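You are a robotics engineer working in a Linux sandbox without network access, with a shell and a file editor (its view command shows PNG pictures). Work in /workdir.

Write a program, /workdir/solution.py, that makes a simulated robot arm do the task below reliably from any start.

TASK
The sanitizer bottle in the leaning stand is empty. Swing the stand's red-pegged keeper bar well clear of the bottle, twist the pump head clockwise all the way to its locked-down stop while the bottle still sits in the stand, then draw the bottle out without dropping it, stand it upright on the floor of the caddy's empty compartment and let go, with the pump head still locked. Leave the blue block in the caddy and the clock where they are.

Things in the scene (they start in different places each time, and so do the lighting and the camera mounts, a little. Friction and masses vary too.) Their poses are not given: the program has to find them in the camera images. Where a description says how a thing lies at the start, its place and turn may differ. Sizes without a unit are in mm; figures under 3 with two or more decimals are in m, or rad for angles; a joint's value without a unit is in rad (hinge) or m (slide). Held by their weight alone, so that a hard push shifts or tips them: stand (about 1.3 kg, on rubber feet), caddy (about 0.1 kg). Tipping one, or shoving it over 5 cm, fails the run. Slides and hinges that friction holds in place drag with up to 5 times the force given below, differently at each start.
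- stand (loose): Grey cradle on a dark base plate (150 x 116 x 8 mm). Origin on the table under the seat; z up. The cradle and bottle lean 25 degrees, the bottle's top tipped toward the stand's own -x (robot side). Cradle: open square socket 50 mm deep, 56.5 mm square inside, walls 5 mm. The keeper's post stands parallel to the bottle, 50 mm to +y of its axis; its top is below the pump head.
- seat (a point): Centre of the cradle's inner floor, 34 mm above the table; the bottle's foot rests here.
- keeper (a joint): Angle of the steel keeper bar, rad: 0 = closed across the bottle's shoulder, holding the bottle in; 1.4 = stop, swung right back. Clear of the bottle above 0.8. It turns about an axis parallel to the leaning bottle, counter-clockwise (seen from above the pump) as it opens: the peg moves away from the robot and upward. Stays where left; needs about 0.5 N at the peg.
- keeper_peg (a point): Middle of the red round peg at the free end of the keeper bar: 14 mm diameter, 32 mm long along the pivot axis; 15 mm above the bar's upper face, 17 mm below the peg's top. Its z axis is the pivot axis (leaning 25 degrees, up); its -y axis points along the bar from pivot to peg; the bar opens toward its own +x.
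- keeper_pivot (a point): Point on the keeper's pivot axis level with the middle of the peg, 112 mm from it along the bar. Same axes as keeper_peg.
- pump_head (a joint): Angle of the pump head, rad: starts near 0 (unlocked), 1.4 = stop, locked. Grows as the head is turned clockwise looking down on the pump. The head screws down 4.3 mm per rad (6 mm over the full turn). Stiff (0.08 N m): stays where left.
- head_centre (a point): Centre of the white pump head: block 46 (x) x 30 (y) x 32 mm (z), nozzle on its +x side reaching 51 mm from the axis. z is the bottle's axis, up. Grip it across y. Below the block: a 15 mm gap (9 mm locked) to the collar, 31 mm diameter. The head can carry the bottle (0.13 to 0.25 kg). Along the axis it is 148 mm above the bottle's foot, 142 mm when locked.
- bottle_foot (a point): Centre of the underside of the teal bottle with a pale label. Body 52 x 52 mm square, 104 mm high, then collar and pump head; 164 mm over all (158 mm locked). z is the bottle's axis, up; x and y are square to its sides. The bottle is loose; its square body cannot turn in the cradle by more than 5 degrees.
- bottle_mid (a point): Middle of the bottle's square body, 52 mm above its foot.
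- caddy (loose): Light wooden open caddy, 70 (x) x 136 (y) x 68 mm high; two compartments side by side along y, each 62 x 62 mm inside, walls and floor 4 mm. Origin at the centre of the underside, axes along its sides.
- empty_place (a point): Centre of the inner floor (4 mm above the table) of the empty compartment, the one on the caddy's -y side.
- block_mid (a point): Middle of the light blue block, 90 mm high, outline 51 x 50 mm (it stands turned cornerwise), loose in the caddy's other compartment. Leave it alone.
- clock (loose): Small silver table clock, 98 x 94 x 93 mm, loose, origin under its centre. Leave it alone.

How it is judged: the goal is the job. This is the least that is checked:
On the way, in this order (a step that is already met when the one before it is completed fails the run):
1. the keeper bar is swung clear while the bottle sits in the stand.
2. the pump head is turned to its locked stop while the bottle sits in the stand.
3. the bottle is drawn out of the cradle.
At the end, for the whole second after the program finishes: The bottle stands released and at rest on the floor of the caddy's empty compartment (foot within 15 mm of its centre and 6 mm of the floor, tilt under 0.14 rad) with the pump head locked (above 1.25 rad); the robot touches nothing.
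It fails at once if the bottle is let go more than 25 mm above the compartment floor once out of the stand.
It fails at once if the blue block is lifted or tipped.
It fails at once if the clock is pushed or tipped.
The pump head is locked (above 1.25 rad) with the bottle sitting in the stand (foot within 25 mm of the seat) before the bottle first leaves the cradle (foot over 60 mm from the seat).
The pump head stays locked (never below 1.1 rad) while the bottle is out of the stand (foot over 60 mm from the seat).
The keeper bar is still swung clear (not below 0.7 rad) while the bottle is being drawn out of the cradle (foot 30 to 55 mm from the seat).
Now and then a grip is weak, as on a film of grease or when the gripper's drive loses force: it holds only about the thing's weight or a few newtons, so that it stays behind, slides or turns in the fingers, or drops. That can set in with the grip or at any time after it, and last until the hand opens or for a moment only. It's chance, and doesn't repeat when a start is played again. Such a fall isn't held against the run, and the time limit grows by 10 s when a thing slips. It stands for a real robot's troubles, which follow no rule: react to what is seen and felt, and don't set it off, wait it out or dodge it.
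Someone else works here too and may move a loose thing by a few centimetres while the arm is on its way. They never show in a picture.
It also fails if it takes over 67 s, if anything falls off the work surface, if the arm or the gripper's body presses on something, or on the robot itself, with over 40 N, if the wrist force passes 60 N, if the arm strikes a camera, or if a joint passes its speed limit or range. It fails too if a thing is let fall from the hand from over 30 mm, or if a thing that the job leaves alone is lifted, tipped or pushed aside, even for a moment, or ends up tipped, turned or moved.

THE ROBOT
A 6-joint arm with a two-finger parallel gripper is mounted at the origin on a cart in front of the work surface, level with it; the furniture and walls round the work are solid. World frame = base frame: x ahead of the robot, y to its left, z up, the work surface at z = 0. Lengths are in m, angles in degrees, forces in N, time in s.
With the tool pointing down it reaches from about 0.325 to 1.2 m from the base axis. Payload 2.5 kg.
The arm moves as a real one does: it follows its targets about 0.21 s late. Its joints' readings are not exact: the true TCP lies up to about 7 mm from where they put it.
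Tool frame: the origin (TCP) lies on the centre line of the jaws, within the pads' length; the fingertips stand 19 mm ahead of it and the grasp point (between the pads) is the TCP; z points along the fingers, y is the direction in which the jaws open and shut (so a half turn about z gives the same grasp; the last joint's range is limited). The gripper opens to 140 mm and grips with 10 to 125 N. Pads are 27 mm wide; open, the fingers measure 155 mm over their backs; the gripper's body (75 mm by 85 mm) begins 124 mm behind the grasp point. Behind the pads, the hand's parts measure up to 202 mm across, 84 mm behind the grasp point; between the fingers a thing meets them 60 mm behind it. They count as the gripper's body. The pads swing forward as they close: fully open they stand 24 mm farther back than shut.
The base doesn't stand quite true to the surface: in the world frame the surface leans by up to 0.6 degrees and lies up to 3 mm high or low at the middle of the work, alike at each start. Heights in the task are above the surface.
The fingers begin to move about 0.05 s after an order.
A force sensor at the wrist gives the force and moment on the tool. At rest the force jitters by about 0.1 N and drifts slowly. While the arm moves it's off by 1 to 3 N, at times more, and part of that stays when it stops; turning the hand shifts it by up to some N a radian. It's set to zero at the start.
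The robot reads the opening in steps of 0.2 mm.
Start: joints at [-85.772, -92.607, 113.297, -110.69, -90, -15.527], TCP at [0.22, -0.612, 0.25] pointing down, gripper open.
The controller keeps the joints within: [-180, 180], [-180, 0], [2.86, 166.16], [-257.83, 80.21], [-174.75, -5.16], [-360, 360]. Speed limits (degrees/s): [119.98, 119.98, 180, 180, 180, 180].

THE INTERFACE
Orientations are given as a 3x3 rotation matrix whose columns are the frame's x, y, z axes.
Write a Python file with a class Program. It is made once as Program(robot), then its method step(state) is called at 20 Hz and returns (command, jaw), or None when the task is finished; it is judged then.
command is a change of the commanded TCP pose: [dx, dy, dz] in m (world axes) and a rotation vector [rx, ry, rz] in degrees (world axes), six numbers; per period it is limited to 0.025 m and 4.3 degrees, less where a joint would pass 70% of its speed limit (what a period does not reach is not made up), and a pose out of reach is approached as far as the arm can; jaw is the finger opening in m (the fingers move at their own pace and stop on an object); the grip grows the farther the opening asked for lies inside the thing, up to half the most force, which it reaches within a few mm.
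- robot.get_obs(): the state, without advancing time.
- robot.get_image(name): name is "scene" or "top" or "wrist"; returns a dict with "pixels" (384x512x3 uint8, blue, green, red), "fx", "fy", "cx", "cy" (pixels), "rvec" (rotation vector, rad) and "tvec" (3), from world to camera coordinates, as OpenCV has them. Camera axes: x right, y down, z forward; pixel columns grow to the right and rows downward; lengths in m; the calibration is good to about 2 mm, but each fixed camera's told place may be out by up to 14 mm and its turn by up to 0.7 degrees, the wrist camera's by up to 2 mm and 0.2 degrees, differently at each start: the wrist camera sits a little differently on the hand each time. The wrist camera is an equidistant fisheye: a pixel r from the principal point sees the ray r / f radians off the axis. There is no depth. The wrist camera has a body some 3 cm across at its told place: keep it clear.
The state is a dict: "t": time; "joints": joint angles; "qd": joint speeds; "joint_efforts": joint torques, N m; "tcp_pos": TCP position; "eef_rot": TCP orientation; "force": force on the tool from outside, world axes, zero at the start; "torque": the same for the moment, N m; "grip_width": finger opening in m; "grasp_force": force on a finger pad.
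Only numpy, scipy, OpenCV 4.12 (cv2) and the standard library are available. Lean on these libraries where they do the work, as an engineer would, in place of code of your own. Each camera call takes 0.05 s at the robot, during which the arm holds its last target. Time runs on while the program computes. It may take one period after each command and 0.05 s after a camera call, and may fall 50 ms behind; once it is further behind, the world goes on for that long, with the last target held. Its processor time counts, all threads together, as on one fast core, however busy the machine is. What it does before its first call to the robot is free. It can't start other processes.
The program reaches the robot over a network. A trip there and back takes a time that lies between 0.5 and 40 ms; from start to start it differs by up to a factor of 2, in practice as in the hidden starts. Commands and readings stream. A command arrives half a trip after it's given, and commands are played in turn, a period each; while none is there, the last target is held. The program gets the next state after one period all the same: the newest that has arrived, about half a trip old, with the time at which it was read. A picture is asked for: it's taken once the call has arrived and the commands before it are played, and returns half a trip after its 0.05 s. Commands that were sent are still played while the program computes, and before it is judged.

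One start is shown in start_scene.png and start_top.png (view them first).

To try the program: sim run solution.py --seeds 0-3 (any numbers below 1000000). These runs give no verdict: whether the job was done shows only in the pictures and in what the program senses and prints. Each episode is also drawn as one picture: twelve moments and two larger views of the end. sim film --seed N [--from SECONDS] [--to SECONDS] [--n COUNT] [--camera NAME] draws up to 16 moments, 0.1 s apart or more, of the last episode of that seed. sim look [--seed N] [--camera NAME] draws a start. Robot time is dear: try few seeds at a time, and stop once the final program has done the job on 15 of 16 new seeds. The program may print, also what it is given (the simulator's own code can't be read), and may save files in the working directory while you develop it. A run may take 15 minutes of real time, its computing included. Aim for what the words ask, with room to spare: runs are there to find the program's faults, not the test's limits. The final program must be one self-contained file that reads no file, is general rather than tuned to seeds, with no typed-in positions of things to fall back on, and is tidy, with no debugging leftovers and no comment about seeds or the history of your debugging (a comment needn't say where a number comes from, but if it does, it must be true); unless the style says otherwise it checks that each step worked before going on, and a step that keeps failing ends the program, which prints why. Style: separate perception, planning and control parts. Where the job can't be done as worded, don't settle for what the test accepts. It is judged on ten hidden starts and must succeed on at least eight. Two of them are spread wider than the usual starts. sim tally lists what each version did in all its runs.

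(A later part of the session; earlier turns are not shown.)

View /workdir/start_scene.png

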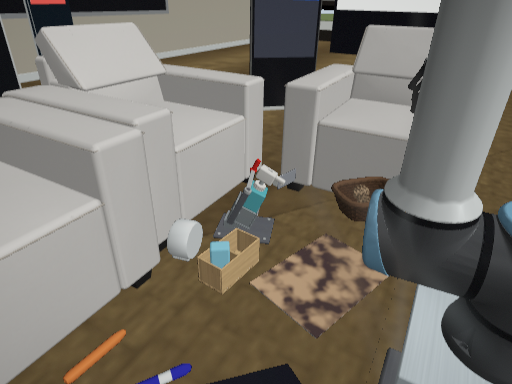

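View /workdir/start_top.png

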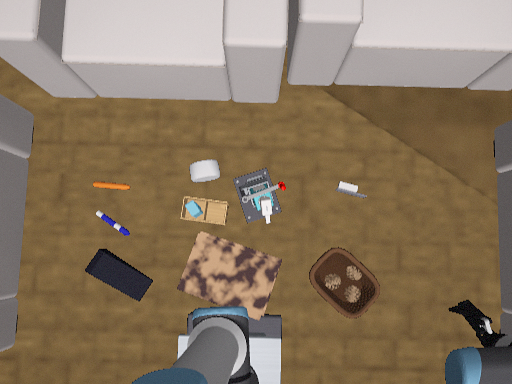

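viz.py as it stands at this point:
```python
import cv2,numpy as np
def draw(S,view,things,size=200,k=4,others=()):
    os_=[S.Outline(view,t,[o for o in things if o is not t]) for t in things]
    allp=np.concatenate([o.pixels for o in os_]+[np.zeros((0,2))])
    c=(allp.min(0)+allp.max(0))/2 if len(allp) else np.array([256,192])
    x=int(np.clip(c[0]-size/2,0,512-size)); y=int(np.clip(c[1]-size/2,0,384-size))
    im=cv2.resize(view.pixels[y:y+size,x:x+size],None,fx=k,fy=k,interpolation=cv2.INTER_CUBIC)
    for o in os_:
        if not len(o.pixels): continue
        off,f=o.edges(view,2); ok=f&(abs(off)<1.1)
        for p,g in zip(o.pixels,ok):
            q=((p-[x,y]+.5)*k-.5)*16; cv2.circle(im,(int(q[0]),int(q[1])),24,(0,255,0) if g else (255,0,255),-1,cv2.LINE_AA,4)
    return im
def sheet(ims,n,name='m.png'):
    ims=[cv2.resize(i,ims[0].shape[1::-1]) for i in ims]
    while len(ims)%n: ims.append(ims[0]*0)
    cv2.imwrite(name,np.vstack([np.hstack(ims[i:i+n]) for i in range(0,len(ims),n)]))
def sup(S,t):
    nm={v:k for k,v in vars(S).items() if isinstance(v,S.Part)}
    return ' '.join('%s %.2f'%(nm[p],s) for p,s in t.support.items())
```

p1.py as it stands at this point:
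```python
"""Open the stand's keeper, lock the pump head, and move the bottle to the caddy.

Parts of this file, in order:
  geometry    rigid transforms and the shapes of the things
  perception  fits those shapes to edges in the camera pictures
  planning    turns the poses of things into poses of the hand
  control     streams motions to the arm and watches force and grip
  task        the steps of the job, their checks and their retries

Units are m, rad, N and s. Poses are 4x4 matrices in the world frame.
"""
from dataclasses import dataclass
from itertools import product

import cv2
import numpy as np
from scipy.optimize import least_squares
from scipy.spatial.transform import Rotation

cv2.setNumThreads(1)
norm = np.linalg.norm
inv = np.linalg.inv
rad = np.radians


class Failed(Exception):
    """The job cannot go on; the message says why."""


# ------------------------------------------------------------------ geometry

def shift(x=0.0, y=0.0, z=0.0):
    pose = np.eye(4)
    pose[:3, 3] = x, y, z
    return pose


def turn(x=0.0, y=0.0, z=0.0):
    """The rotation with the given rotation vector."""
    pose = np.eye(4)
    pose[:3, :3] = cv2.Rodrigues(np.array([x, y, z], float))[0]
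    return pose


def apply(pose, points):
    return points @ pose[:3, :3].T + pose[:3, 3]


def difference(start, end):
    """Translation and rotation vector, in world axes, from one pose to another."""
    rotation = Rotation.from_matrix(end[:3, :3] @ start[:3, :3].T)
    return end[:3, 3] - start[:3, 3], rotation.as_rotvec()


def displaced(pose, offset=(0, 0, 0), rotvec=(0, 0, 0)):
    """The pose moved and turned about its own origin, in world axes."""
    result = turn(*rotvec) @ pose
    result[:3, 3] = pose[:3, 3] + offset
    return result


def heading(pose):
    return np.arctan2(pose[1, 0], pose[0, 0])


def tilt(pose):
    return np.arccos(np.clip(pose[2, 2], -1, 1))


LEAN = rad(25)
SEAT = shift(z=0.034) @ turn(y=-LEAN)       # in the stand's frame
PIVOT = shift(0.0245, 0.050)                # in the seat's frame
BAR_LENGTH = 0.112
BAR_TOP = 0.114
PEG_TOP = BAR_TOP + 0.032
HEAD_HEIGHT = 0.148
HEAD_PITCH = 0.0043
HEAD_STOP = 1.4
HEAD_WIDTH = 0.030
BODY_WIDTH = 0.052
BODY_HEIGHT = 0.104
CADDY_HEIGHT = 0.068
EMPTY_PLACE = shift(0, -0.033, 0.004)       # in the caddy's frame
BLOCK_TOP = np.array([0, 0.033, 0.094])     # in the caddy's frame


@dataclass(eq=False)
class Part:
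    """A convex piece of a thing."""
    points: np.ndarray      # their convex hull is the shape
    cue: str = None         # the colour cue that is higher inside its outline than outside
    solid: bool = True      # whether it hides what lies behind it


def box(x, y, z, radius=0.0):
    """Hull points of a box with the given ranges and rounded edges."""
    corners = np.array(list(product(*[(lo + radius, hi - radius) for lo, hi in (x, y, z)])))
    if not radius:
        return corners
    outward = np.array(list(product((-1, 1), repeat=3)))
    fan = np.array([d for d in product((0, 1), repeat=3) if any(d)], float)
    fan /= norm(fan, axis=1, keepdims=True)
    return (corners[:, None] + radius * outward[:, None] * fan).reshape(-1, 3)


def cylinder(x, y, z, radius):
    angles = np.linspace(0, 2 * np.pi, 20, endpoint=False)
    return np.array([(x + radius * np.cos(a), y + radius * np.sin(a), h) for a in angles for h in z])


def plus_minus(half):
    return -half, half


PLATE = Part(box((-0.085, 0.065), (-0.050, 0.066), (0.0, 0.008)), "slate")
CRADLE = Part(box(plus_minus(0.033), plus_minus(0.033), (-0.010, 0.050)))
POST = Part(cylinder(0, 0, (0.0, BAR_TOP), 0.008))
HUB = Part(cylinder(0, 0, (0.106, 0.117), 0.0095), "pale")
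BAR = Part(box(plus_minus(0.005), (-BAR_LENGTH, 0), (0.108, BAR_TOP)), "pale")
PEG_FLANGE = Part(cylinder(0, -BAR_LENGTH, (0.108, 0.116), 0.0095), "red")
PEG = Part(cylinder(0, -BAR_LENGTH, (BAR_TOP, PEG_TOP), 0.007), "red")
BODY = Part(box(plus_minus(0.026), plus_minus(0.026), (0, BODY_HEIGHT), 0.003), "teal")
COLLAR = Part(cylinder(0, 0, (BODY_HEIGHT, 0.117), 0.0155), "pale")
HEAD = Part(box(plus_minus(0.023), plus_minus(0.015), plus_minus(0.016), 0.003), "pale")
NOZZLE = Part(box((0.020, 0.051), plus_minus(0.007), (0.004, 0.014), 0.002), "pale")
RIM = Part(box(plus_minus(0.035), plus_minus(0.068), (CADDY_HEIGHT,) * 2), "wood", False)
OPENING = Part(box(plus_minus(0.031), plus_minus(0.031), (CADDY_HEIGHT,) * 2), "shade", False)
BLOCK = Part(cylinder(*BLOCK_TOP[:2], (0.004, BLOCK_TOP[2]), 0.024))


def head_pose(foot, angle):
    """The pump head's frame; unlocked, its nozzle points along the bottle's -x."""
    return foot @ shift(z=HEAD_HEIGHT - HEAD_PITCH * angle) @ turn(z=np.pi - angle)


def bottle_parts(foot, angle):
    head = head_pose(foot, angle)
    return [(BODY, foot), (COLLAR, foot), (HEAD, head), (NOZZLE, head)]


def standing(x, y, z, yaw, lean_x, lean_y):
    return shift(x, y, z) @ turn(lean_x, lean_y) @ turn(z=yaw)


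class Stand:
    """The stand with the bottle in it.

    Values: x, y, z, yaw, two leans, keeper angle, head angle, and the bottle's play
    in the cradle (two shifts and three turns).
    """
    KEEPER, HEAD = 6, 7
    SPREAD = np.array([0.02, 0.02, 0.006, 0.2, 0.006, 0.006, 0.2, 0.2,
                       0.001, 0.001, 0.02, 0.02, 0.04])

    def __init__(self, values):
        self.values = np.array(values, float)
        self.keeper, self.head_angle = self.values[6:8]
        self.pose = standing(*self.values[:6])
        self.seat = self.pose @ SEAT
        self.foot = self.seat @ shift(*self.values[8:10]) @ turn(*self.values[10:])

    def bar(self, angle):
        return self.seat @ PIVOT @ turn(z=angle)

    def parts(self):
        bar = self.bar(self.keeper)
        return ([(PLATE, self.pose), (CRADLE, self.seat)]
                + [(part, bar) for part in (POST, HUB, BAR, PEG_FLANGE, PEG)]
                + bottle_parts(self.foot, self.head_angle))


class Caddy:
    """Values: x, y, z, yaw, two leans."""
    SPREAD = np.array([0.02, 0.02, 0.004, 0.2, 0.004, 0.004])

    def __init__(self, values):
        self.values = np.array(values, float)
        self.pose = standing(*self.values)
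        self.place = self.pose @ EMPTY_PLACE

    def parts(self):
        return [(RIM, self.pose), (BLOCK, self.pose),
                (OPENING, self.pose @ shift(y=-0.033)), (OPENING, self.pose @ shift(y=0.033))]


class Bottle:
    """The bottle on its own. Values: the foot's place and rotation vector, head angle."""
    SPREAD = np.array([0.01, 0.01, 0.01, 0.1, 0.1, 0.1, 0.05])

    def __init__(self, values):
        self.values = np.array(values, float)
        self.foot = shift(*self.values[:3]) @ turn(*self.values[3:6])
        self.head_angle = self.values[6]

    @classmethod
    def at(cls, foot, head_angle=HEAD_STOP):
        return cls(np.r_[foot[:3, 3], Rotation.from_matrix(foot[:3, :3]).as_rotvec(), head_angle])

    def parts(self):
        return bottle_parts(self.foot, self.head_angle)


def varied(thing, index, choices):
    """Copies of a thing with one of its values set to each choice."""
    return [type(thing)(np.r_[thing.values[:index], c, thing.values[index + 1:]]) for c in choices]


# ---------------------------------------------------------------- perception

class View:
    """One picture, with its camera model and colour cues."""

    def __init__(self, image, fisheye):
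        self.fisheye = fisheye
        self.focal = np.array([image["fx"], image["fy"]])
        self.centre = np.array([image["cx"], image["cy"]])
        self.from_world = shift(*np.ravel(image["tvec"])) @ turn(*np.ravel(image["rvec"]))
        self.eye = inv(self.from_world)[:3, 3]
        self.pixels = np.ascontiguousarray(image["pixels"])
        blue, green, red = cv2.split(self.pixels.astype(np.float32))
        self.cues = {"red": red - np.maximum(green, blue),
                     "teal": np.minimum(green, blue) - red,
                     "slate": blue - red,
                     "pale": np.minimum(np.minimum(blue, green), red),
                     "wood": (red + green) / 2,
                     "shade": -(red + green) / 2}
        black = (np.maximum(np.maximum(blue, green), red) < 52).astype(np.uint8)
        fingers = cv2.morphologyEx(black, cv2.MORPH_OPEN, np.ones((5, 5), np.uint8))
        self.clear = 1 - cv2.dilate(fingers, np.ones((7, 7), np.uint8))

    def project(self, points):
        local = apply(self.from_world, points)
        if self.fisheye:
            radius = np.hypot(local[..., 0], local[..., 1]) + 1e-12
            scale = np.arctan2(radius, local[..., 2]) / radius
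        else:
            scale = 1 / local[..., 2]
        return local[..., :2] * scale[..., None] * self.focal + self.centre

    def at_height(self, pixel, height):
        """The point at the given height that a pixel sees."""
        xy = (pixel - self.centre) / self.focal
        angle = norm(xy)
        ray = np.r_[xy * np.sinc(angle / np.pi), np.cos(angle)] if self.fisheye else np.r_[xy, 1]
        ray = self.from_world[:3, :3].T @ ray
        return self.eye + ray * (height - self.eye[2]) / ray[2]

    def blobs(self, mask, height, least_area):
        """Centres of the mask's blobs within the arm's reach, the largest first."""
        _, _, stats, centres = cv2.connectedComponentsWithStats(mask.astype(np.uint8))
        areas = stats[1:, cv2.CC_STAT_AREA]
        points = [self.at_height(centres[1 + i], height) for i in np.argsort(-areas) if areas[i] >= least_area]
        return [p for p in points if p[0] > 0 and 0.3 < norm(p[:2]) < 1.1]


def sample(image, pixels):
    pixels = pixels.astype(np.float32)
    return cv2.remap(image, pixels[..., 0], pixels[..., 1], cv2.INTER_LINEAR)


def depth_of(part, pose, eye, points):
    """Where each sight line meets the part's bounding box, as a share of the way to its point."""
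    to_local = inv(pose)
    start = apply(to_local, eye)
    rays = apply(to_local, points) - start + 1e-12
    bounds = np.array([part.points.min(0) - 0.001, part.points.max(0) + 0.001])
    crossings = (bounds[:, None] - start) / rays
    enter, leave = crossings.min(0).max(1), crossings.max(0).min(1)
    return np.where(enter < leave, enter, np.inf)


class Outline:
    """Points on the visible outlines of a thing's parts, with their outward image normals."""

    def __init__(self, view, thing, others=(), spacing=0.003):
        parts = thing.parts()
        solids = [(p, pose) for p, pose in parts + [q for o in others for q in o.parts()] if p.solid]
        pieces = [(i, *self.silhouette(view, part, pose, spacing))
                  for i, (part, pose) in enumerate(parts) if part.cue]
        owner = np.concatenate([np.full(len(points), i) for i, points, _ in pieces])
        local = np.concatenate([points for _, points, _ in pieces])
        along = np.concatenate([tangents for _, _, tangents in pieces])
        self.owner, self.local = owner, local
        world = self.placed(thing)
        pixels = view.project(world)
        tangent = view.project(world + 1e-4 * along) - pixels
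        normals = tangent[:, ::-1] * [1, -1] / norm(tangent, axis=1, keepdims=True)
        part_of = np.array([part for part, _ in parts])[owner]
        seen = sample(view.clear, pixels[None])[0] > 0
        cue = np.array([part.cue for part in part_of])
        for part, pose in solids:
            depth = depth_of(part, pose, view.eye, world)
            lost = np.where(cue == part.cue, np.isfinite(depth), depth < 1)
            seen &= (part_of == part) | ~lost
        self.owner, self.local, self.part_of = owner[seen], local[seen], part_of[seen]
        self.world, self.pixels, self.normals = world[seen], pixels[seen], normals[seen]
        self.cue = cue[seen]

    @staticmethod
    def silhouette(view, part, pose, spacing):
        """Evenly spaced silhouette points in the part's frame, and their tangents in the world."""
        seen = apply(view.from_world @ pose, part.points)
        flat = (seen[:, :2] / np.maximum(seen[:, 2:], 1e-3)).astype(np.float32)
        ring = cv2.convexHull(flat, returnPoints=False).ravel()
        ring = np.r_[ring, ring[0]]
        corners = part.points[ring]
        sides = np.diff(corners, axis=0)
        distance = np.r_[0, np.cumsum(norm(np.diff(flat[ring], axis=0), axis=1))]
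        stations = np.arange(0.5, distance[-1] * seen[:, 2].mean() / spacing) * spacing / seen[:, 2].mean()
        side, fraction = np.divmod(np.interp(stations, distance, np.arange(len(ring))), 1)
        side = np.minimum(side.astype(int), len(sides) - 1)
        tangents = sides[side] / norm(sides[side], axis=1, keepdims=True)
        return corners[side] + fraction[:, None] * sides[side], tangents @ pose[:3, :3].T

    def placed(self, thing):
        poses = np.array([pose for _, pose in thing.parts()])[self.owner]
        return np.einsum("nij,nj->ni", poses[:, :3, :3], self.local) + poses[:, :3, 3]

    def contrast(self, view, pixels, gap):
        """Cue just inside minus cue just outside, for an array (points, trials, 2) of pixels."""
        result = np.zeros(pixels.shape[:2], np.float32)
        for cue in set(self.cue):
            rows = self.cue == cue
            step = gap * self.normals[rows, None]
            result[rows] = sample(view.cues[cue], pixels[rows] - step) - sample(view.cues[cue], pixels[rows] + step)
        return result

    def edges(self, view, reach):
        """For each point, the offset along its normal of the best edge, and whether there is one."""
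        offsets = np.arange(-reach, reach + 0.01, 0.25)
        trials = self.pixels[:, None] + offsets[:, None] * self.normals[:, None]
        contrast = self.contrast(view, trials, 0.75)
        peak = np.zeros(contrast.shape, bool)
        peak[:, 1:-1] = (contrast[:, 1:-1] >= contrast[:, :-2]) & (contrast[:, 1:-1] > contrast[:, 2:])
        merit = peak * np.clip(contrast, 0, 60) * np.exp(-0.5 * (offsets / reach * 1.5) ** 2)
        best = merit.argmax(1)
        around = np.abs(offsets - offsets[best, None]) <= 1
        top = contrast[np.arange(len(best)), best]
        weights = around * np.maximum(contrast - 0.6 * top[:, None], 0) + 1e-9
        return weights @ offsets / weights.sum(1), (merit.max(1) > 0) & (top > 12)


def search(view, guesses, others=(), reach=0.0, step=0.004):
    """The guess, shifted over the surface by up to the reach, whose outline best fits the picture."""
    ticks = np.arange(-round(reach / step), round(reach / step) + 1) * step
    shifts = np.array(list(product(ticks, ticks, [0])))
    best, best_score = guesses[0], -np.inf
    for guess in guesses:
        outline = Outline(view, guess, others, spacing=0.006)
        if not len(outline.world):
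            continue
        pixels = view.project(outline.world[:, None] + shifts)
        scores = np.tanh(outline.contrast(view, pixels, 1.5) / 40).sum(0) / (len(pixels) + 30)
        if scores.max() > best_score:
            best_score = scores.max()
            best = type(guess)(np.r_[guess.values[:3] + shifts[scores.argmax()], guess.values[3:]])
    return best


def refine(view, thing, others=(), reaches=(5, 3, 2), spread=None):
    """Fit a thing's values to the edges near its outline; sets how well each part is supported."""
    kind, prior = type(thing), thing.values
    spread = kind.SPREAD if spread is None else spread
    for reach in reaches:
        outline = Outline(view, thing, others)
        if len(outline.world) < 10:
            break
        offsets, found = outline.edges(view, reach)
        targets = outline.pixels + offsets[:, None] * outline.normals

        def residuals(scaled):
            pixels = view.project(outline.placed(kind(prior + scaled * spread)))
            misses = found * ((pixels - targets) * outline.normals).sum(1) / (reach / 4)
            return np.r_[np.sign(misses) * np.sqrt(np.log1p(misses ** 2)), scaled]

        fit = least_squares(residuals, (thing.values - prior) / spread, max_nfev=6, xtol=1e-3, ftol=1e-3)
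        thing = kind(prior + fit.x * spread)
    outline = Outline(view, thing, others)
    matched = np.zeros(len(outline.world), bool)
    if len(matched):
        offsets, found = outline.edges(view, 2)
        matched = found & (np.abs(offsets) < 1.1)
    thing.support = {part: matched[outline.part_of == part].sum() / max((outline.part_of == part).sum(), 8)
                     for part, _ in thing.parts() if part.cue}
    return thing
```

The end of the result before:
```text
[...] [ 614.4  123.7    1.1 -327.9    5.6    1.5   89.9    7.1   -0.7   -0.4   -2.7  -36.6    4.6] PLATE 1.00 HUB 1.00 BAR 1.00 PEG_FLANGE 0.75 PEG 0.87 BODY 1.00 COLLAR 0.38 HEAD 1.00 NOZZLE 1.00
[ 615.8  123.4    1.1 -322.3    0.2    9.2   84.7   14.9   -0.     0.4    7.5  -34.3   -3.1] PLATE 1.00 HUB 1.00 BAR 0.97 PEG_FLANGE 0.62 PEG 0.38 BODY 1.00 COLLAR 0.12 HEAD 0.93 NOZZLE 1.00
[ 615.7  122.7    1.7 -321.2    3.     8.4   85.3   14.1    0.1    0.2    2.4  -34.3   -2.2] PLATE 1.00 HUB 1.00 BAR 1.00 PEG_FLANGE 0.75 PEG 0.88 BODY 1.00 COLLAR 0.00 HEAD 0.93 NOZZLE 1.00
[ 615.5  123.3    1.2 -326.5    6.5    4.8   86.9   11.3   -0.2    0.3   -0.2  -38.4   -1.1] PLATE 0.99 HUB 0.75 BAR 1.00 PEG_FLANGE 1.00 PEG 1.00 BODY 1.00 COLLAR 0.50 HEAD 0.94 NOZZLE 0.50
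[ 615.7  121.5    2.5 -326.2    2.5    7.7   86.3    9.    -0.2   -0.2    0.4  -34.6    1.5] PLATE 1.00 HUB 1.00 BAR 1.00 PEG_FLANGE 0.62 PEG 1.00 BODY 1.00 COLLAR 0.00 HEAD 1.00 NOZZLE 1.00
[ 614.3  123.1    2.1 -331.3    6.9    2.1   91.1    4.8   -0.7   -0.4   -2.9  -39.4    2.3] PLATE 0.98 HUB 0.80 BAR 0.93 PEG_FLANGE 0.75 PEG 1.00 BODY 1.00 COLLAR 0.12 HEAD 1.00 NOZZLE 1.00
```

```bash
cd /workdir; python3 - <<'E'
s=open('p1.py').read()
def rep(a,b):
    global s
    assert s.count(a)==1,a
    s=s.replace(a,b)
rep("shift(0.0245, 0.050)  ","shift(0.022, 0.050)   ")
rep("BAR_TOP = 0.114","BAR_TOP = 0.115")
rep("(-0.085, 0.065)","(-0.0865, 0.0635)")
rep("(0.106, 0.117), 0.0095","(0.107, 0.116), 0.0095")
rep("(0.108, BAR_TOP)","(0.109, BAR_TOP)")
rep("(0.108, 0.116), 0.0095","(0.109, 0.116), 0.0095")
rep("(0, BODY_HEIGHT), 0.003)","(0, BODY_HEIGHT), 0.004)")
rep("(0.004, 0.014), 0.002","(0.008, 0.013), 0.002")
rep('0.0155), "pale")','0.0155), "pale", traced=False)')
rep('''    cue: str = None         # the colour cue that is higher inside its outline than outside
''','''    cue: str                # the colour cue that is higher inside its outline than outside
    traced: bool = True     # whether its outline is matched to the picture
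''')
rep("(-0.010, 0.050)))",'(-0.010, 0.050)), "grey", traced=False)')
rep("(0.0, BAR_TOP), 0.008))",'(0.0, BAR_TOP), 0.008), "grey", traced=False)')
rep("0.024))",'0.024), "blue", traced=False)')
rep('"wood", False','"wood", solid=False'); rep('"shade", False','"shade", solid=False')
rep("in enumerate(parts) if part.cue]","in enumerate(parts) if part.traced]")
rep("thing.parts() if part.cue}","thing.parts() if part.traced}")
rep("@ turn(*self.values[10:])","@ turn(*self.values[10:])")
a=s.index("class Stand:"); b=s.index("# ---------------------------------------------------------------- perception")
s=s[:a]+'''class Thing:
    """A shape set by a vector of values, of which the first three move it in the world.

    SPREAD says how far each value may be expected to lie from a guess. After a fit,
    support holds for each part the share of its outline that was found in the picture.
    """

    def __init__(self, values):
        self.values = np.array(values, float)
        self.support = {}

    def with_values(self, values):
        other = copy(self)
        Thing.__init__(other, values)
        return other

    def varied(self, index, choices):
        """Copies with one of the values set to each choice."""
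        return [self.with_values(np.r_[self.values[:index], c, self.values[index + 1:]]) for c in choices]

    def shows(self, *parts, share=0.6):
        return all(self.support[part] >= share for part in parts)


class Furniture(Thing):
    """A thing standing on the surface. Its values begin with x, y, z, yaw and two leans."""
    YAW = 3

    @property
    def pose(self):
        return shift(*self.values[:3]) @ turn(*self.values[4:6]) @ turn(z=self.values[self.YAW])


class Stand(Furniture):
    """Further value: the keeper's angle."""
    KEEPER = 6
    SPREAD = np.array([0.02, 0.02, 0.006, 0.2, 0.008, 0.008, 0.2])

    @property
    def keeper(self):
        return self.values[self.KEEPER]

    @property
    def seat(self):
        return self.pose @ SEAT

    def bar(self, angle):
        return self.seat @ PIVOT @ turn(z=angle)

    def parts(self):
        bar = self.bar(self.keeper)
        return ([(PLATE, self.pose), (CRADLE, self.seat)]
                + [(part, bar) for part in (POST, HUB, BAR, PEG_FLANGE, PEG)])


class Caddy(Furniture):
    SPREAD = np.array([0.02, 0.02, 0.004, 0.2, 0.004, 0.004])

    @property
    def place(self):
        return self.pose @ EMPTY_PLACE

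    def parts(self):
        pose = self.pose
        return [(RIM, pose), (BLOCK, pose), (OPENING, pose @ shift(y=-0.033)), (OPENING, pose @ shift(y=0.033))]


class Bottle(Thing):
    """Values: the head's shift and turn from a reference pose, and the head's angle."""
    ANGLE = 6
    SPREAD = np.array([0.004, 0.004, 0.004, 0.03, 0.03, 0.15, 0.15])
    SPREAD_HELD = np.array([0.003, 0.003, 0.003, 0.01, 0.08, 0.01, 0.1])

    def __init__(self, head, angle):
        super().__init__(np.r_[np.zeros(6), angle])
        self.reference = head

    @classmethod
    def on(cls, foot, angle):
        return cls(foot @ head_on_foot(angle), angle)

    @property
    def angle(self):
        return self.values[self.ANGLE]

    @property
    def head(self):
        return displaced(self.reference, self.values[:3]) @ turn(*self.values[3:6])

    @property
    def foot(self):
        return self.head @ inv(head_on_foot(self.angle))

    def parts(self):
        head, foot = self.head, self.foot
        return [(BODY, foot), (COLLAR, foot), (HEAD, head), (NOZZLE, head)]


'''+s[b:]
a=s.index("def head_pose"); b=s.index("class Thing:")
s=s[:a]+'''def head_on_foot(angle):
    """The pump head's pose on the bottle; unlocked, its nozzle points along the bottle's -x."""
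    return shift(z=HEAD_HEIGHT - HEAD_PITCH * angle) @ turn(z=np.pi - angle)


'''+s[b:]
rep("from dataclasses","from copy import copy\nfrom dataclasses")
rep("type(guess)(np.r_","guess.with_values(np.r_")
rep("    kind, prior = type(thing), thing.values\n    spread = kind.SPREAD","    prior = thing.values\n    spread = thing.SPREAD")
rep("outline.placed(kind(prior","outline.placed(thing.with_values(prior")
rep("thing = kind(prior","thing = thing.with_values(prior")
open('p1.py','w').write(s)
E
cat > p2.py <<'E'


def seated_bottle(stand, angle):
    """The bottle as it rests in the cradle, against the low wall."""
    return Bottle.on(stand.seat @ turn(y=-0.035), angle)


def find_stand(view):
    """Look for the stand round every red blob of a picture from above."""
    red = view.cues["red"]
    peg_in_bar = np.array([0, -BAR_LENGTH, PEG_TOP - 0.016])
    best = None
    for peg in view.blobs((red > 50) & (red > 0.5 * view.pixels[..., 2]), 0.16, 8)[:4]:
        guesses = []
        for guess in Stand(np.zeros(7)).varied(Stand.YAW, rad(np.arange(-84, 85, 6))):
            origin = peg - apply(guess.bar(0.05), peg_in_bar)
            guesses.append(Stand(np.r_[origin[:2], guess.values[2:6], 0.05]))
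        stand = search(view, guesses, reach=0.016)
        stand = refine(view, stand, [seated_bottle(stand, 0)])
        if stand.shows(PLATE, share=0.5) and (best is None or stand.support[PLATE] > best.support[PLATE]):
            best = stand
    return best


def find_caddy(view):
    """Look for the caddy round every blue blob of a picture from above."""
    guesses = [Caddy(np.r_[(block - apply(turn(z=yaw), BLOCK_TOP))[:2], 0, yaw, 0, 0])
               for block in view.blobs(view.cues["teal"] > 30, BLOCK_TOP[2], 40)[:4]
               for yaw in rad(np.arange(-84, 85, 6))]
    if not guesses:
        return None
    caddy = refine(view, search(view, guesses, reach=0.012, step=0.003), reaches=(2, 2))
    return caddy if caddy.shows(RIM) else None


def track(view, thing, others, landmark):
    """Fit a standing thing near its last place, or farther off if it has been moved."""
    level = thing.with_values(np.r_[thing.values[:2], 0, thing.values[3], 0, 0, thing.values[6:]])
    for reach, turns in ((0.018, (-3, 0, 3)), (0.075, range(-24, 25, 4))):
        guesses = level.varied(thing.YAW, thing.values[thing.YAW] + rad(turns))
        found = refine(view, search(view, guesses, others(thing), reach, step=0.003), others(thing), (4, 2, 2))
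        if found.shows(landmark, share=0.75):
            return found
    return None


def see_stand(view, stand, head_angle):
    """The stand and the bottle in it; None for one that is not seen."""
    stand = track(view, stand, lambda s: [seated_bottle(s, head_angle)], PLATE)
    if stand is None:
        return None, None
    others = [seated_bottle(stand, head_angle)]
    stand = search(view, stand.varied(Stand.KEEPER, np.r_[stand.keeper, np.arange(0, 1.41, 0.04)]), others)
    stand = refine(view, stand, others, (3, 2))
    guesses = [seated_bottle(stand, angle) for angle in np.arange(-0.1, 1.51, 0.1)]
    bottle = refine(view, search(view, guesses, [stand], 0.004, 0.002), [stand])
    return stand, bottle if bottle.shows(BODY, HEAD, share=0.5) else None


def see_held_bottle(view, expected, others=()):
    """The bottle in the hand, or None if it is not about where it is expected."""
    bottle = refine(view, expected, others, (8, 4, 2, 2), Bottle.SPREAD_HELD)
    return bottle if bottle.shows(BODY, share=0.5) else None


# ------------------------------------------------------------------ planning

FACING_DOWN = turn(x=np.pi)
HEAD_GRIP = turn(y=np.pi)           # the hand in the head's frame, camera opposite the nozzle
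KEEPER_OPEN = 1.28
KEEPER_CLEAR = 1.05
HEAD_LOCKED = 1.33
BODY_PLAY = rad(5)
HOVER = 0.06
DRAW_LENGTH = 0.075
CARRY_HEIGHT = 0.125
PLACE_HOVER = 0.108


def backed_off(hand, distance=HOVER):
    return hand @ shift(z=-distance)


def peg_hand(stand, angle):
    """The hand with one finger before the peg and one behind it."""
    return stand.bar(angle) @ shift(0, -BAR_LENGTH, PEG_TOP - 0.003) @ turn(z=-np.pi / 2) @ FACING_DOWN


def head_hand(bottle):
    return bottle.head @ HEAD_GRIP


def twist_hand(stand, start_angle, turned):
    """The hand on the cradle's axis, following the screw, with the bottle just off its seat."""
    angle = start_angle + turned
    return stand.seat @ shift(z=0.002) @ head_on_foot(angle) @ HEAD_GRIP


def upright_foot(position, yaw):
    return shift(*position) @ turn(z=yaw)


def placed_foot(caddy, height):
    """The foot over the empty compartment, turned so that the camera looks across the caddy."""
    return caddy.place @ shift(z=height) @ turn(z=np.pi / 2)


def carry_path(stand, foot, goal):
    """Poses of the foot from just outside the cradle to the goal, clear of the post and the keeper."""
    front = apply(stand.pose, np.array([-0.10, 0, CARRY_HEIGHT]))
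    end = goal[:3, 3]
    tall = apply(stand.bar(stand.keeper), np.linspace([0, 0, BAR_TOP], [0, -BAR_LENGTH, BAR_TOP], 8))

    def clear(route):
        points = np.concatenate([np.linspace(a, b, 30) for a, b in zip(route, route[1:])])
        return norm(points[:, None, :2] - tall[:, :2], axis=2).min() > 0.07

    side = np.sign(apply(inv(stand.pose), end)[1])
    beside = apply(stand.pose, np.array([-0.10, 0.13 * side, CARRY_HEIGHT]))
    over = [front, np.r_[front[:2], 0.25], np.r_[end[:2], 0.25], end]
    route = next((r for r in ([front, end], [front, beside, end]) if clear(r)), over)
    travelled = np.r_[0, np.cumsum(norm(np.diff(route, axis=0), axis=1))]
    yaws = heading(foot) + (heading(goal) - heading(foot)) * travelled / travelled[-1]
    return [upright_foot(point, yaw) for point, yaw in zip(route[:-1], yaws)] + [goal]


# ------------------------------------------------------------------- control

PERIOD = 0.05
JAW_OPEN = 0.14
JAW_GRIP = 0.018


class Arm:
    """Motions are generators that yield one command per period."""

    def __init__(self):
        self.state = None
        self.target = None
        self.jaw = JAW_OPEN

    def update(self, state):
        self.state = state
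        self.pose = shift(*state["tcp_pos"])
        self.pose[:3, :3] = state["eef_rot"]
        self.force = np.array(state["force"])
        self.width = state["grip_width"]
        if self.target is None:
            self.target = self.pose

    @property
    def twist_torque(self):
        """How hard the hand's clockwise turn about its own axis is resisted."""
        return -self.pose[:3, 2] @ self.state["torque"]

    def command(self, pose):
        offset, rotvec = difference(self.target, pose)
        self.target = pose
        return np.r_[offset, np.degrees(rotvec)]

    def wait(self, duration):
        for _ in range(round(duration / PERIOD)):
            yield np.zeros(6)

    def halt(self):
        """Drop the lead that the target has on the arm."""
        here = self.pose
        while True:
            offset, rotvec = difference(self.target, here)
            share = min(1, 0.015 / (norm(offset) + 1e-9), rad(3.5) / (norm(rotvec) + 1e-9))
            yield self.command(displaced(self.target, share * offset, share * rotvec))
            if share == 1:
                return

    def settle(self, until=None):
        """Wait until the arm is at rest; True if the condition cut the wait short."""
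        still = 0
        for _ in range(30):
            if until and until():
                yield from self.halt()
                return True
            offset, rotvec = difference(self.pose, self.target)
            if norm(offset) < 0.0005 and norm(rotvec) < rad(0.15):
                return False
            still = still + 1 if np.abs(self.state["qd"]).max() < 0.2 else 0
            if still > 5:
                break
            yield np.zeros(6)
        self.target = self.pose
        return False

    def follow(self, path, duration, until=None):
        """Run along path(0..1), speeding up and slowing down evenly; True if the condition stopped it."""
        steps = max(int(np.ceil(duration / PERIOD)), 1) + 6
        ticks = np.arange(steps)
        speeds = np.minimum(np.minimum(ticks + 1, steps - ticks), 7)
        for progress in np.cumsum(speeds) / speeds.sum():
            if until and until():
                yield from self.halt()
                return True
            yield self.command(path(progress))
        return False

    def glide(self, *poses, speed=0.3, turn_rate=rad(65), until=None):
        """Go through the poses along straight lines, without waiting for the arm to catch up."""
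        starts = [self.target, *poses[:-1]]
        legs = [difference(a, b) for a, b in zip(starts, poses)]
        times = np.cumsum([0] + [max(norm(o) / speed, norm(r) / turn_rate, 1e-3) for o, r in legs])

        def path(progress):
            position = np.interp(progress * times[-1], times, np.arange(len(times)))
            leg = min(int(position), len(legs) - 1)
            return displaced(starts[leg], *[(position - leg) * part for part in legs[leg]])

        return (yield from self.follow(path, times[-1], until))

    def move(self, *poses, until=None, **pace):
        """Glide and come to rest, making up for any way lost to joint speed limits."""
        for _ in range(2):
            if (yield from self.glide(*poses, until=until, **pace)) or (yield from self.settle(until)):
                return True
            poses = poses[-1:]
            if norm(difference(self.target, poses[0])[0]) < 0.002:
                break
        return False

    def touch(self, threshold):
        """A condition that holds once the force has changed from what it is now."""
        rest = self.force
        return lambda: norm(self.force - rest) > threshold

    def set_jaw(self, opening):
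        """Move the fingers and wait until they stand still."""
        self.jaw = opening
        yield from self.wait(0.15)
        for _ in range(20):
            before = self.width
            yield from self.wait(0.1)
            if abs(self.width - before) < 0.0005:
                return


# ---------------------------------------------------------------------- task

TRIES = 4


class Program:
    def __init__(self, robot):
        self.robot = robot
        self.arm = Arm()
        self.stand = self.caddy = self.bottle = None
        self.foot_in_hand = None
        self.script = self.run()

    def step(self, state):
        self.arm.update(state)
        try:
            return next(self.script), self.arm.jaw
        except StopIteration:
            return None
        except Failed as reason:
            self.say(f"giving up: {reason}")
            return None

    def say(self, text):
        print(f"{self.arm.state['t']:5.1f} s  {text}")

    def look(self, camera="wrist"):
        return View(self.robot.get_image(camera), fisheye=camera == "wrist")

    def run(self):
        view = self.look("top")
        self.stand, self.caddy = find_stand(view), find_caddy(view)
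        if self.stand is None or self.caddy is None:
            raise Failed("the stand or the caddy is not in the top picture")
        self.bottle = seated_bottle(self.stand, 0)
        yield from self.arm.glide(displaced(self.arm.target, (0.05, 0.08, 0.06)))
        yield from self.open_keeper()
        yield from self.lock_pump()
        yield from self.draw_out()
        yield from self.put_in_caddy()

    def watch_stand(self):
        stand, bottle = see_stand(self.look(), self.stand, self.bottle.angle)
        if stand is None or bottle is None:
            raise Failed("lost sight of the stand or the bottle in it")
        self.stand, self.bottle = stand, bottle

    def hover_over(self, grip):
        """Go to just short of grip(), looking again until it no longer changes."""
        for _ in range(TRIES):
            yield from self.arm.move(backed_off(grip()))
            self.watch_stand()
            offset, rotvec = difference(self.arm.target, backed_off(grip()))
            if norm(offset) < 0.02 and norm(rotvec) < 0.3:
                return
        raise Failed("the stand does not stay in one place")

    def open_keeper(self):
        arm = self.arm
        for _ in range(TRIES):
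            arm.jaw = JAW_OPEN
            yield from self.hover_over(lambda: peg_hand(self.stand, self.stand.keeper))
            stand, start = self.stand, self.stand.keeper
            arm.jaw = 0.034
            yield from arm.glide(backed_off(peg_hand(stand, start), 0.045))
            if not (yield from arm.move(peg_hand(stand, start), speed=0.08, until=arm.touch(6))):
                yield from arm.set_jaw(0.017)
                yield from arm.follow(lambda u: peg_hand(stand, start + u * (KEEPER_OPEN - start)),
                                      (KEEPER_OPEN - start) / rad(50), until=arm.touch(14))
                yield from arm.settle()
                yield from arm.set_jaw(0.034)
                self.stand = stand.varied(Stand.KEEPER, [KEEPER_OPEN])[0]
            yield from arm.glide(backed_off(arm.target))
            arm.jaw = JAW_OPEN
            yield from self.hover_over(lambda: head_hand(self.bottle))
            self.say(f"keeper at {self.stand.keeper:.2f} rad")
            if self.stand.keeper > KEEPER_CLEAR:
                return
        raise Failed("the keeper does not swing clear")

    def holds_head(self):
        return abs(self.arm.width - HEAD_WIDTH) < 0.003

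    def lock_pump(self):
        arm = self.arm
        arm.jaw = 0.07
        yield from arm.glide(backed_off(head_hand(self.bottle), 0.04))
        yield from arm.move(head_hand(self.bottle), speed=0.08, until=arm.touch(6))
        self.watch_stand()
        yield from arm.move(head_hand(self.bottle))
        yield from arm.set_jaw(JAW_GRIP)
        stand, start = self.stand, self.bottle.angle
        yield from arm.move(twist_hand(stand, start, 0))
        near = HEAD_STOP - start - rad(3)
        yield from arm.follow(lambda u: twist_hand(stand, start, u * near), near / rad(45))
        yield from arm.settle()
        running = arm.twist_torque
        stopped = yield from arm.follow(lambda u: twist_hand(stand, start, near + u * rad(16)), 1.6,
                                        until=lambda: arm.twist_torque > running + 0.25)
        yield from arm.settle()
        self.say(f"{stopped} {running} {np.degrees(difference(twist_hand(stand, start, HEAD_STOP - start), arm.target)[1])}")
        yield from arm.move(arm.target @ turn(z=-BODY_PLAY))
        bottle = see_held_bottle(self.look(), Bottle(arm.pose @ HEAD_GRIP, HEAD_STOP), [stand])
        self.say(f"head at {bottle.angle:.2f} rad")
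        self.foot_in_hand = inv(arm.pose) @ bottle.foot

    def hand_for(self, foot):
        return foot @ inv(self.foot_in_hand)

    def watch_bottle(self, view, others=()):
        expected = Bottle.on(self.arm.pose @ self.foot_in_hand, HEAD_STOP)
        bottle = see_held_bottle(view, expected, others)
        if bottle is None:
            raise Failed("bottle lost")
        self.bottle = bottle
        self.foot_in_hand = inv(self.arm.pose) @ bottle.foot

    def draw_out(self):
        arm = self.arm
        out = displaced(arm.target, DRAW_LENGTH * self.stand.seat[:3, 2])
        yield from arm.move(out, speed=0.08, until=arm.touch(10))
        self.watch_bottle(self.look(), [self.stand])

    def put_in_caddy(self):
        arm = self.arm
        path = carry_path(self.stand, arm.pose @ self.foot_in_hand, placed_foot(self.caddy, PLACE_HOVER))
        yield from arm.move(*map(self.hand_for, path), speed=0.25, turn_rate=rad(55))
        for _ in range(TRIES):
            view = self.look()
            self.watch_bottle(view)
            self.caddy = track(view, self.caddy, lambda _: [self.bottle], RIM)
            hover = self.hand_for(placed_foot(self.caddy, PLACE_HOVER))
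            if norm(difference(arm.target, hover)[0]) < 0.008:
                break
            yield from arm.move(hover)
        yield from arm.move(self.hand_for(placed_foot(self.caddy, 0.074)), speed=0.1)
        view = self.look()
        self.watch_bottle(view)
        self.caddy = track(view, self.caddy, lambda _: [self.bottle], RIM)
        yield from arm.move(self.hand_for(placed_foot(self.caddy, 0.072)), speed=0.1)
        touch = arm.touch(3)
        a = yield from arm.glide(self.hand_for(placed_foot(self.caddy, 0.055)), speed=0.025, until=touch)
        b = yield from arm.move(self.hand_for(placed_foot(self.caddy, 0.008)), speed=0.06, until=touch)
        c = yield from arm.move(self.hand_for(placed_foot(self.caddy, -0.006)), speed=0.01, until=touch)
        self.say(f"{a} {b} {c} {(inv(self.caddy.place) @ arm.pose @ self.foot_in_hand)[:3, 3]}")
        yield from arm.settle()
        yield from arm.set_jaw(0.07)
        arm.jaw = JAW_OPEN
        yield from arm.move(backed_off(arm.target), speed=0.15)
        view = self.look()
        bottle = refine(view, Bottle.on(placed_foot(self.caddy, 0), HEAD_STOP))
        self.say(f"{(inv(self.caddy.place) @ bottle.foot)[:3, 3]} {bottle.angle} {tilt(bottle.foot)}")
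E
cat > hooks.py <<'E'

import pickle,time
np.set_printoptions(precision=4,suppress=True,linewidth=170)
_P=Program; _LOG=[]; _TR=[]; _FITS=[]
_refine=refine
def refine(view,thing,*a,**k):
    t=_refine(view,thing,*a,**k)
    nm={v:n for n,v in globals().items() if isinstance(v,Part)}
    _FITS.append((len(_LOG)-1,type(t).__name__,t.values,getattr(t,'reference',None),{nm[p]:round(float(s),2) for p,s in t.support.items()}))
    return t
class Program(_P):
    def look(s,camera='wrist'):
        im=s.robot.get_image(camera); _LOG.append((camera,im,s.arm.state)); return View(im,camera=='wrist')
    def save(s):
        key=int(abs(_LOG[0][1]['tvec'][0])*1e6)
        pickle.dump((_LOG,_TR,_FITS),open('/workdir/d/r_%d.pkl'%key,'wb')); return key
    def step(s,state):
        try: c=super().step(state)
        except Exception:
            import traceback; print(traceback.format_exc()); c=None
        _TR.append((state,s.arm.target,s.arm.jaw))
        if c is None: print('log',s.save())
        elif len(_TR)%100==0: s.save()
        return c
E
cat > rv.py <<'E'
import sys,pickle,numpy as np,solution as S
from viz import *
np.set_printoptions(precision=1,suppress=True,linewidth=200)
log,tr,fits=pickle.load(open('d/r_%s.pkl'%sys.argv[1],'rb'))
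ims=[]
for i,(cam,im,st) in enumerate(log):
    last={}
    for f in fits:
        if f[0]==i: last[f[1]]=f
    th=[]
    for k,f in last.items():
        t=S.Bottle(f[3],0).with_values(f[2]) if k=='Bottle' else getattr(S,k)(f[2]); th.append(t)
        ex=''
        if k=='Bottle':
            P=S.shift(*st['tcp_pos']);P[:3,:3]=st['eef_rot']; H=np.linalg.inv(P)@t.head@S.HEAD_GRIP; ex='head-in-hand %s %s foot %s'%(H[:3,3]*1e3,np.degrees(S.difference(np.eye(4),H)[1]),(np.linalg.inv(P)@t.foot)[:3,3]*1e3)
        print(i,'%.1f'%st['t'],k,f[2]*1e3 if k!='Bottle' else round(f[2][6],3),ex,f[4])
    v=S.View(im,cam=='wrist'); m=draw(S,v,th,250 if th else 380,2); cv2.putText(m,'%d %.1f'%(i,st['t']),(5,20),0,.7,(255,255,255),2); ims.append(m)
a=int(sys.argv[2]) if len(sys.argv)>2 else 0
sheet(ims[a:a+16],4)
E
cat > tr.py <<'E'
import sys,pickle,numpy as np
np.set_printoptions(precision=1,suppress=True,linewidth=200)
log,tr,fits=pickle.load(open('d/r_%s.pkl'%sys.argv[1],'rb'))
a,b,k=float(sys.argv[2]),float(sys.argv[3]),int(sys.argv[4])
S=[l[2] for l in log[:4]]
x=np.linalg.lstsq(np.vstack([np.c_[s['eef_rot'],np.eye(3)] for s in S]),np.concatenate([s['force'] for s in S]),rcond=None)[0]
for s,T,j in tr[::k]:
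    if a<=s['t']<=b:
        R=s['eef_rot']; print('%.2f'%s['t'],s['tcp_pos']*1e3,'yaw %.1f'%np.degrees(np.arctan2(R[1,0],R[0,0])),'F',s['force']-R@x[:3]-x[3:],'Tz %.2f'%(-R[:,2]@s['torque']),'w %.1f j %.0f gf %.1f'%(s['grip_width']*1e3,j*1e3,s['grasp_force']))
E
cat > mk.sh <<'E'
cat p1.py p2.py > solution.py; cat solution.py hooks.py > dev.py
E
sh mk.sh; sim run dev.py --seeds 0-1
```

```text
seed 0: ran (31.57 s, 0.42 s of it while the program computed)
  peaks (forces smoothed over 0.04 s; joint_speed as a share of its limit): {'wrist_N': 16.67, 'joint_speed': 0.41}
  printed:
     10.2 s  keeper at 1.27 rad
     17.6 s  True 0.06404747149670587 [ 2.2952 -0.798  -5.2953]
     18.4 s  head at 1.39 rad
     28.6 s  False False True [ 0.0003 -0.0003 -0.0003]
     30.2 s  [-0.0031 -0.0009 -0.0014] 1.397087907478858 0.02023609291164491
    log 50927
seed 1: ran (32.38 s, 0.57 s of it while the program computed)
  peaks (forces smoothed over 0.04 s; joint_speed as a share of its limit): {'wrist_N': 18.13, 'joint_speed': 0.28}
  printed:
     10.4 s  keeper at 1.27 rad
     17.7 s  True 0.06817351420452047 [ 2.4027  0.9514 -5.7364]
     18.5 s  head at 1.39 rad
     29.4 s  False False True [ 0.0006  0.0001 -0.0009]
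     31.0 s  [-0.003   0.0023 -0.0017] 1.4045086992973659 0.030905911113316937
    log 50003
seed 0 drawn, picture: /workdir/pics/film_5_0.png
seed 1 drawn, picture: /workdir/pics/film_5_1.png
2 run
```

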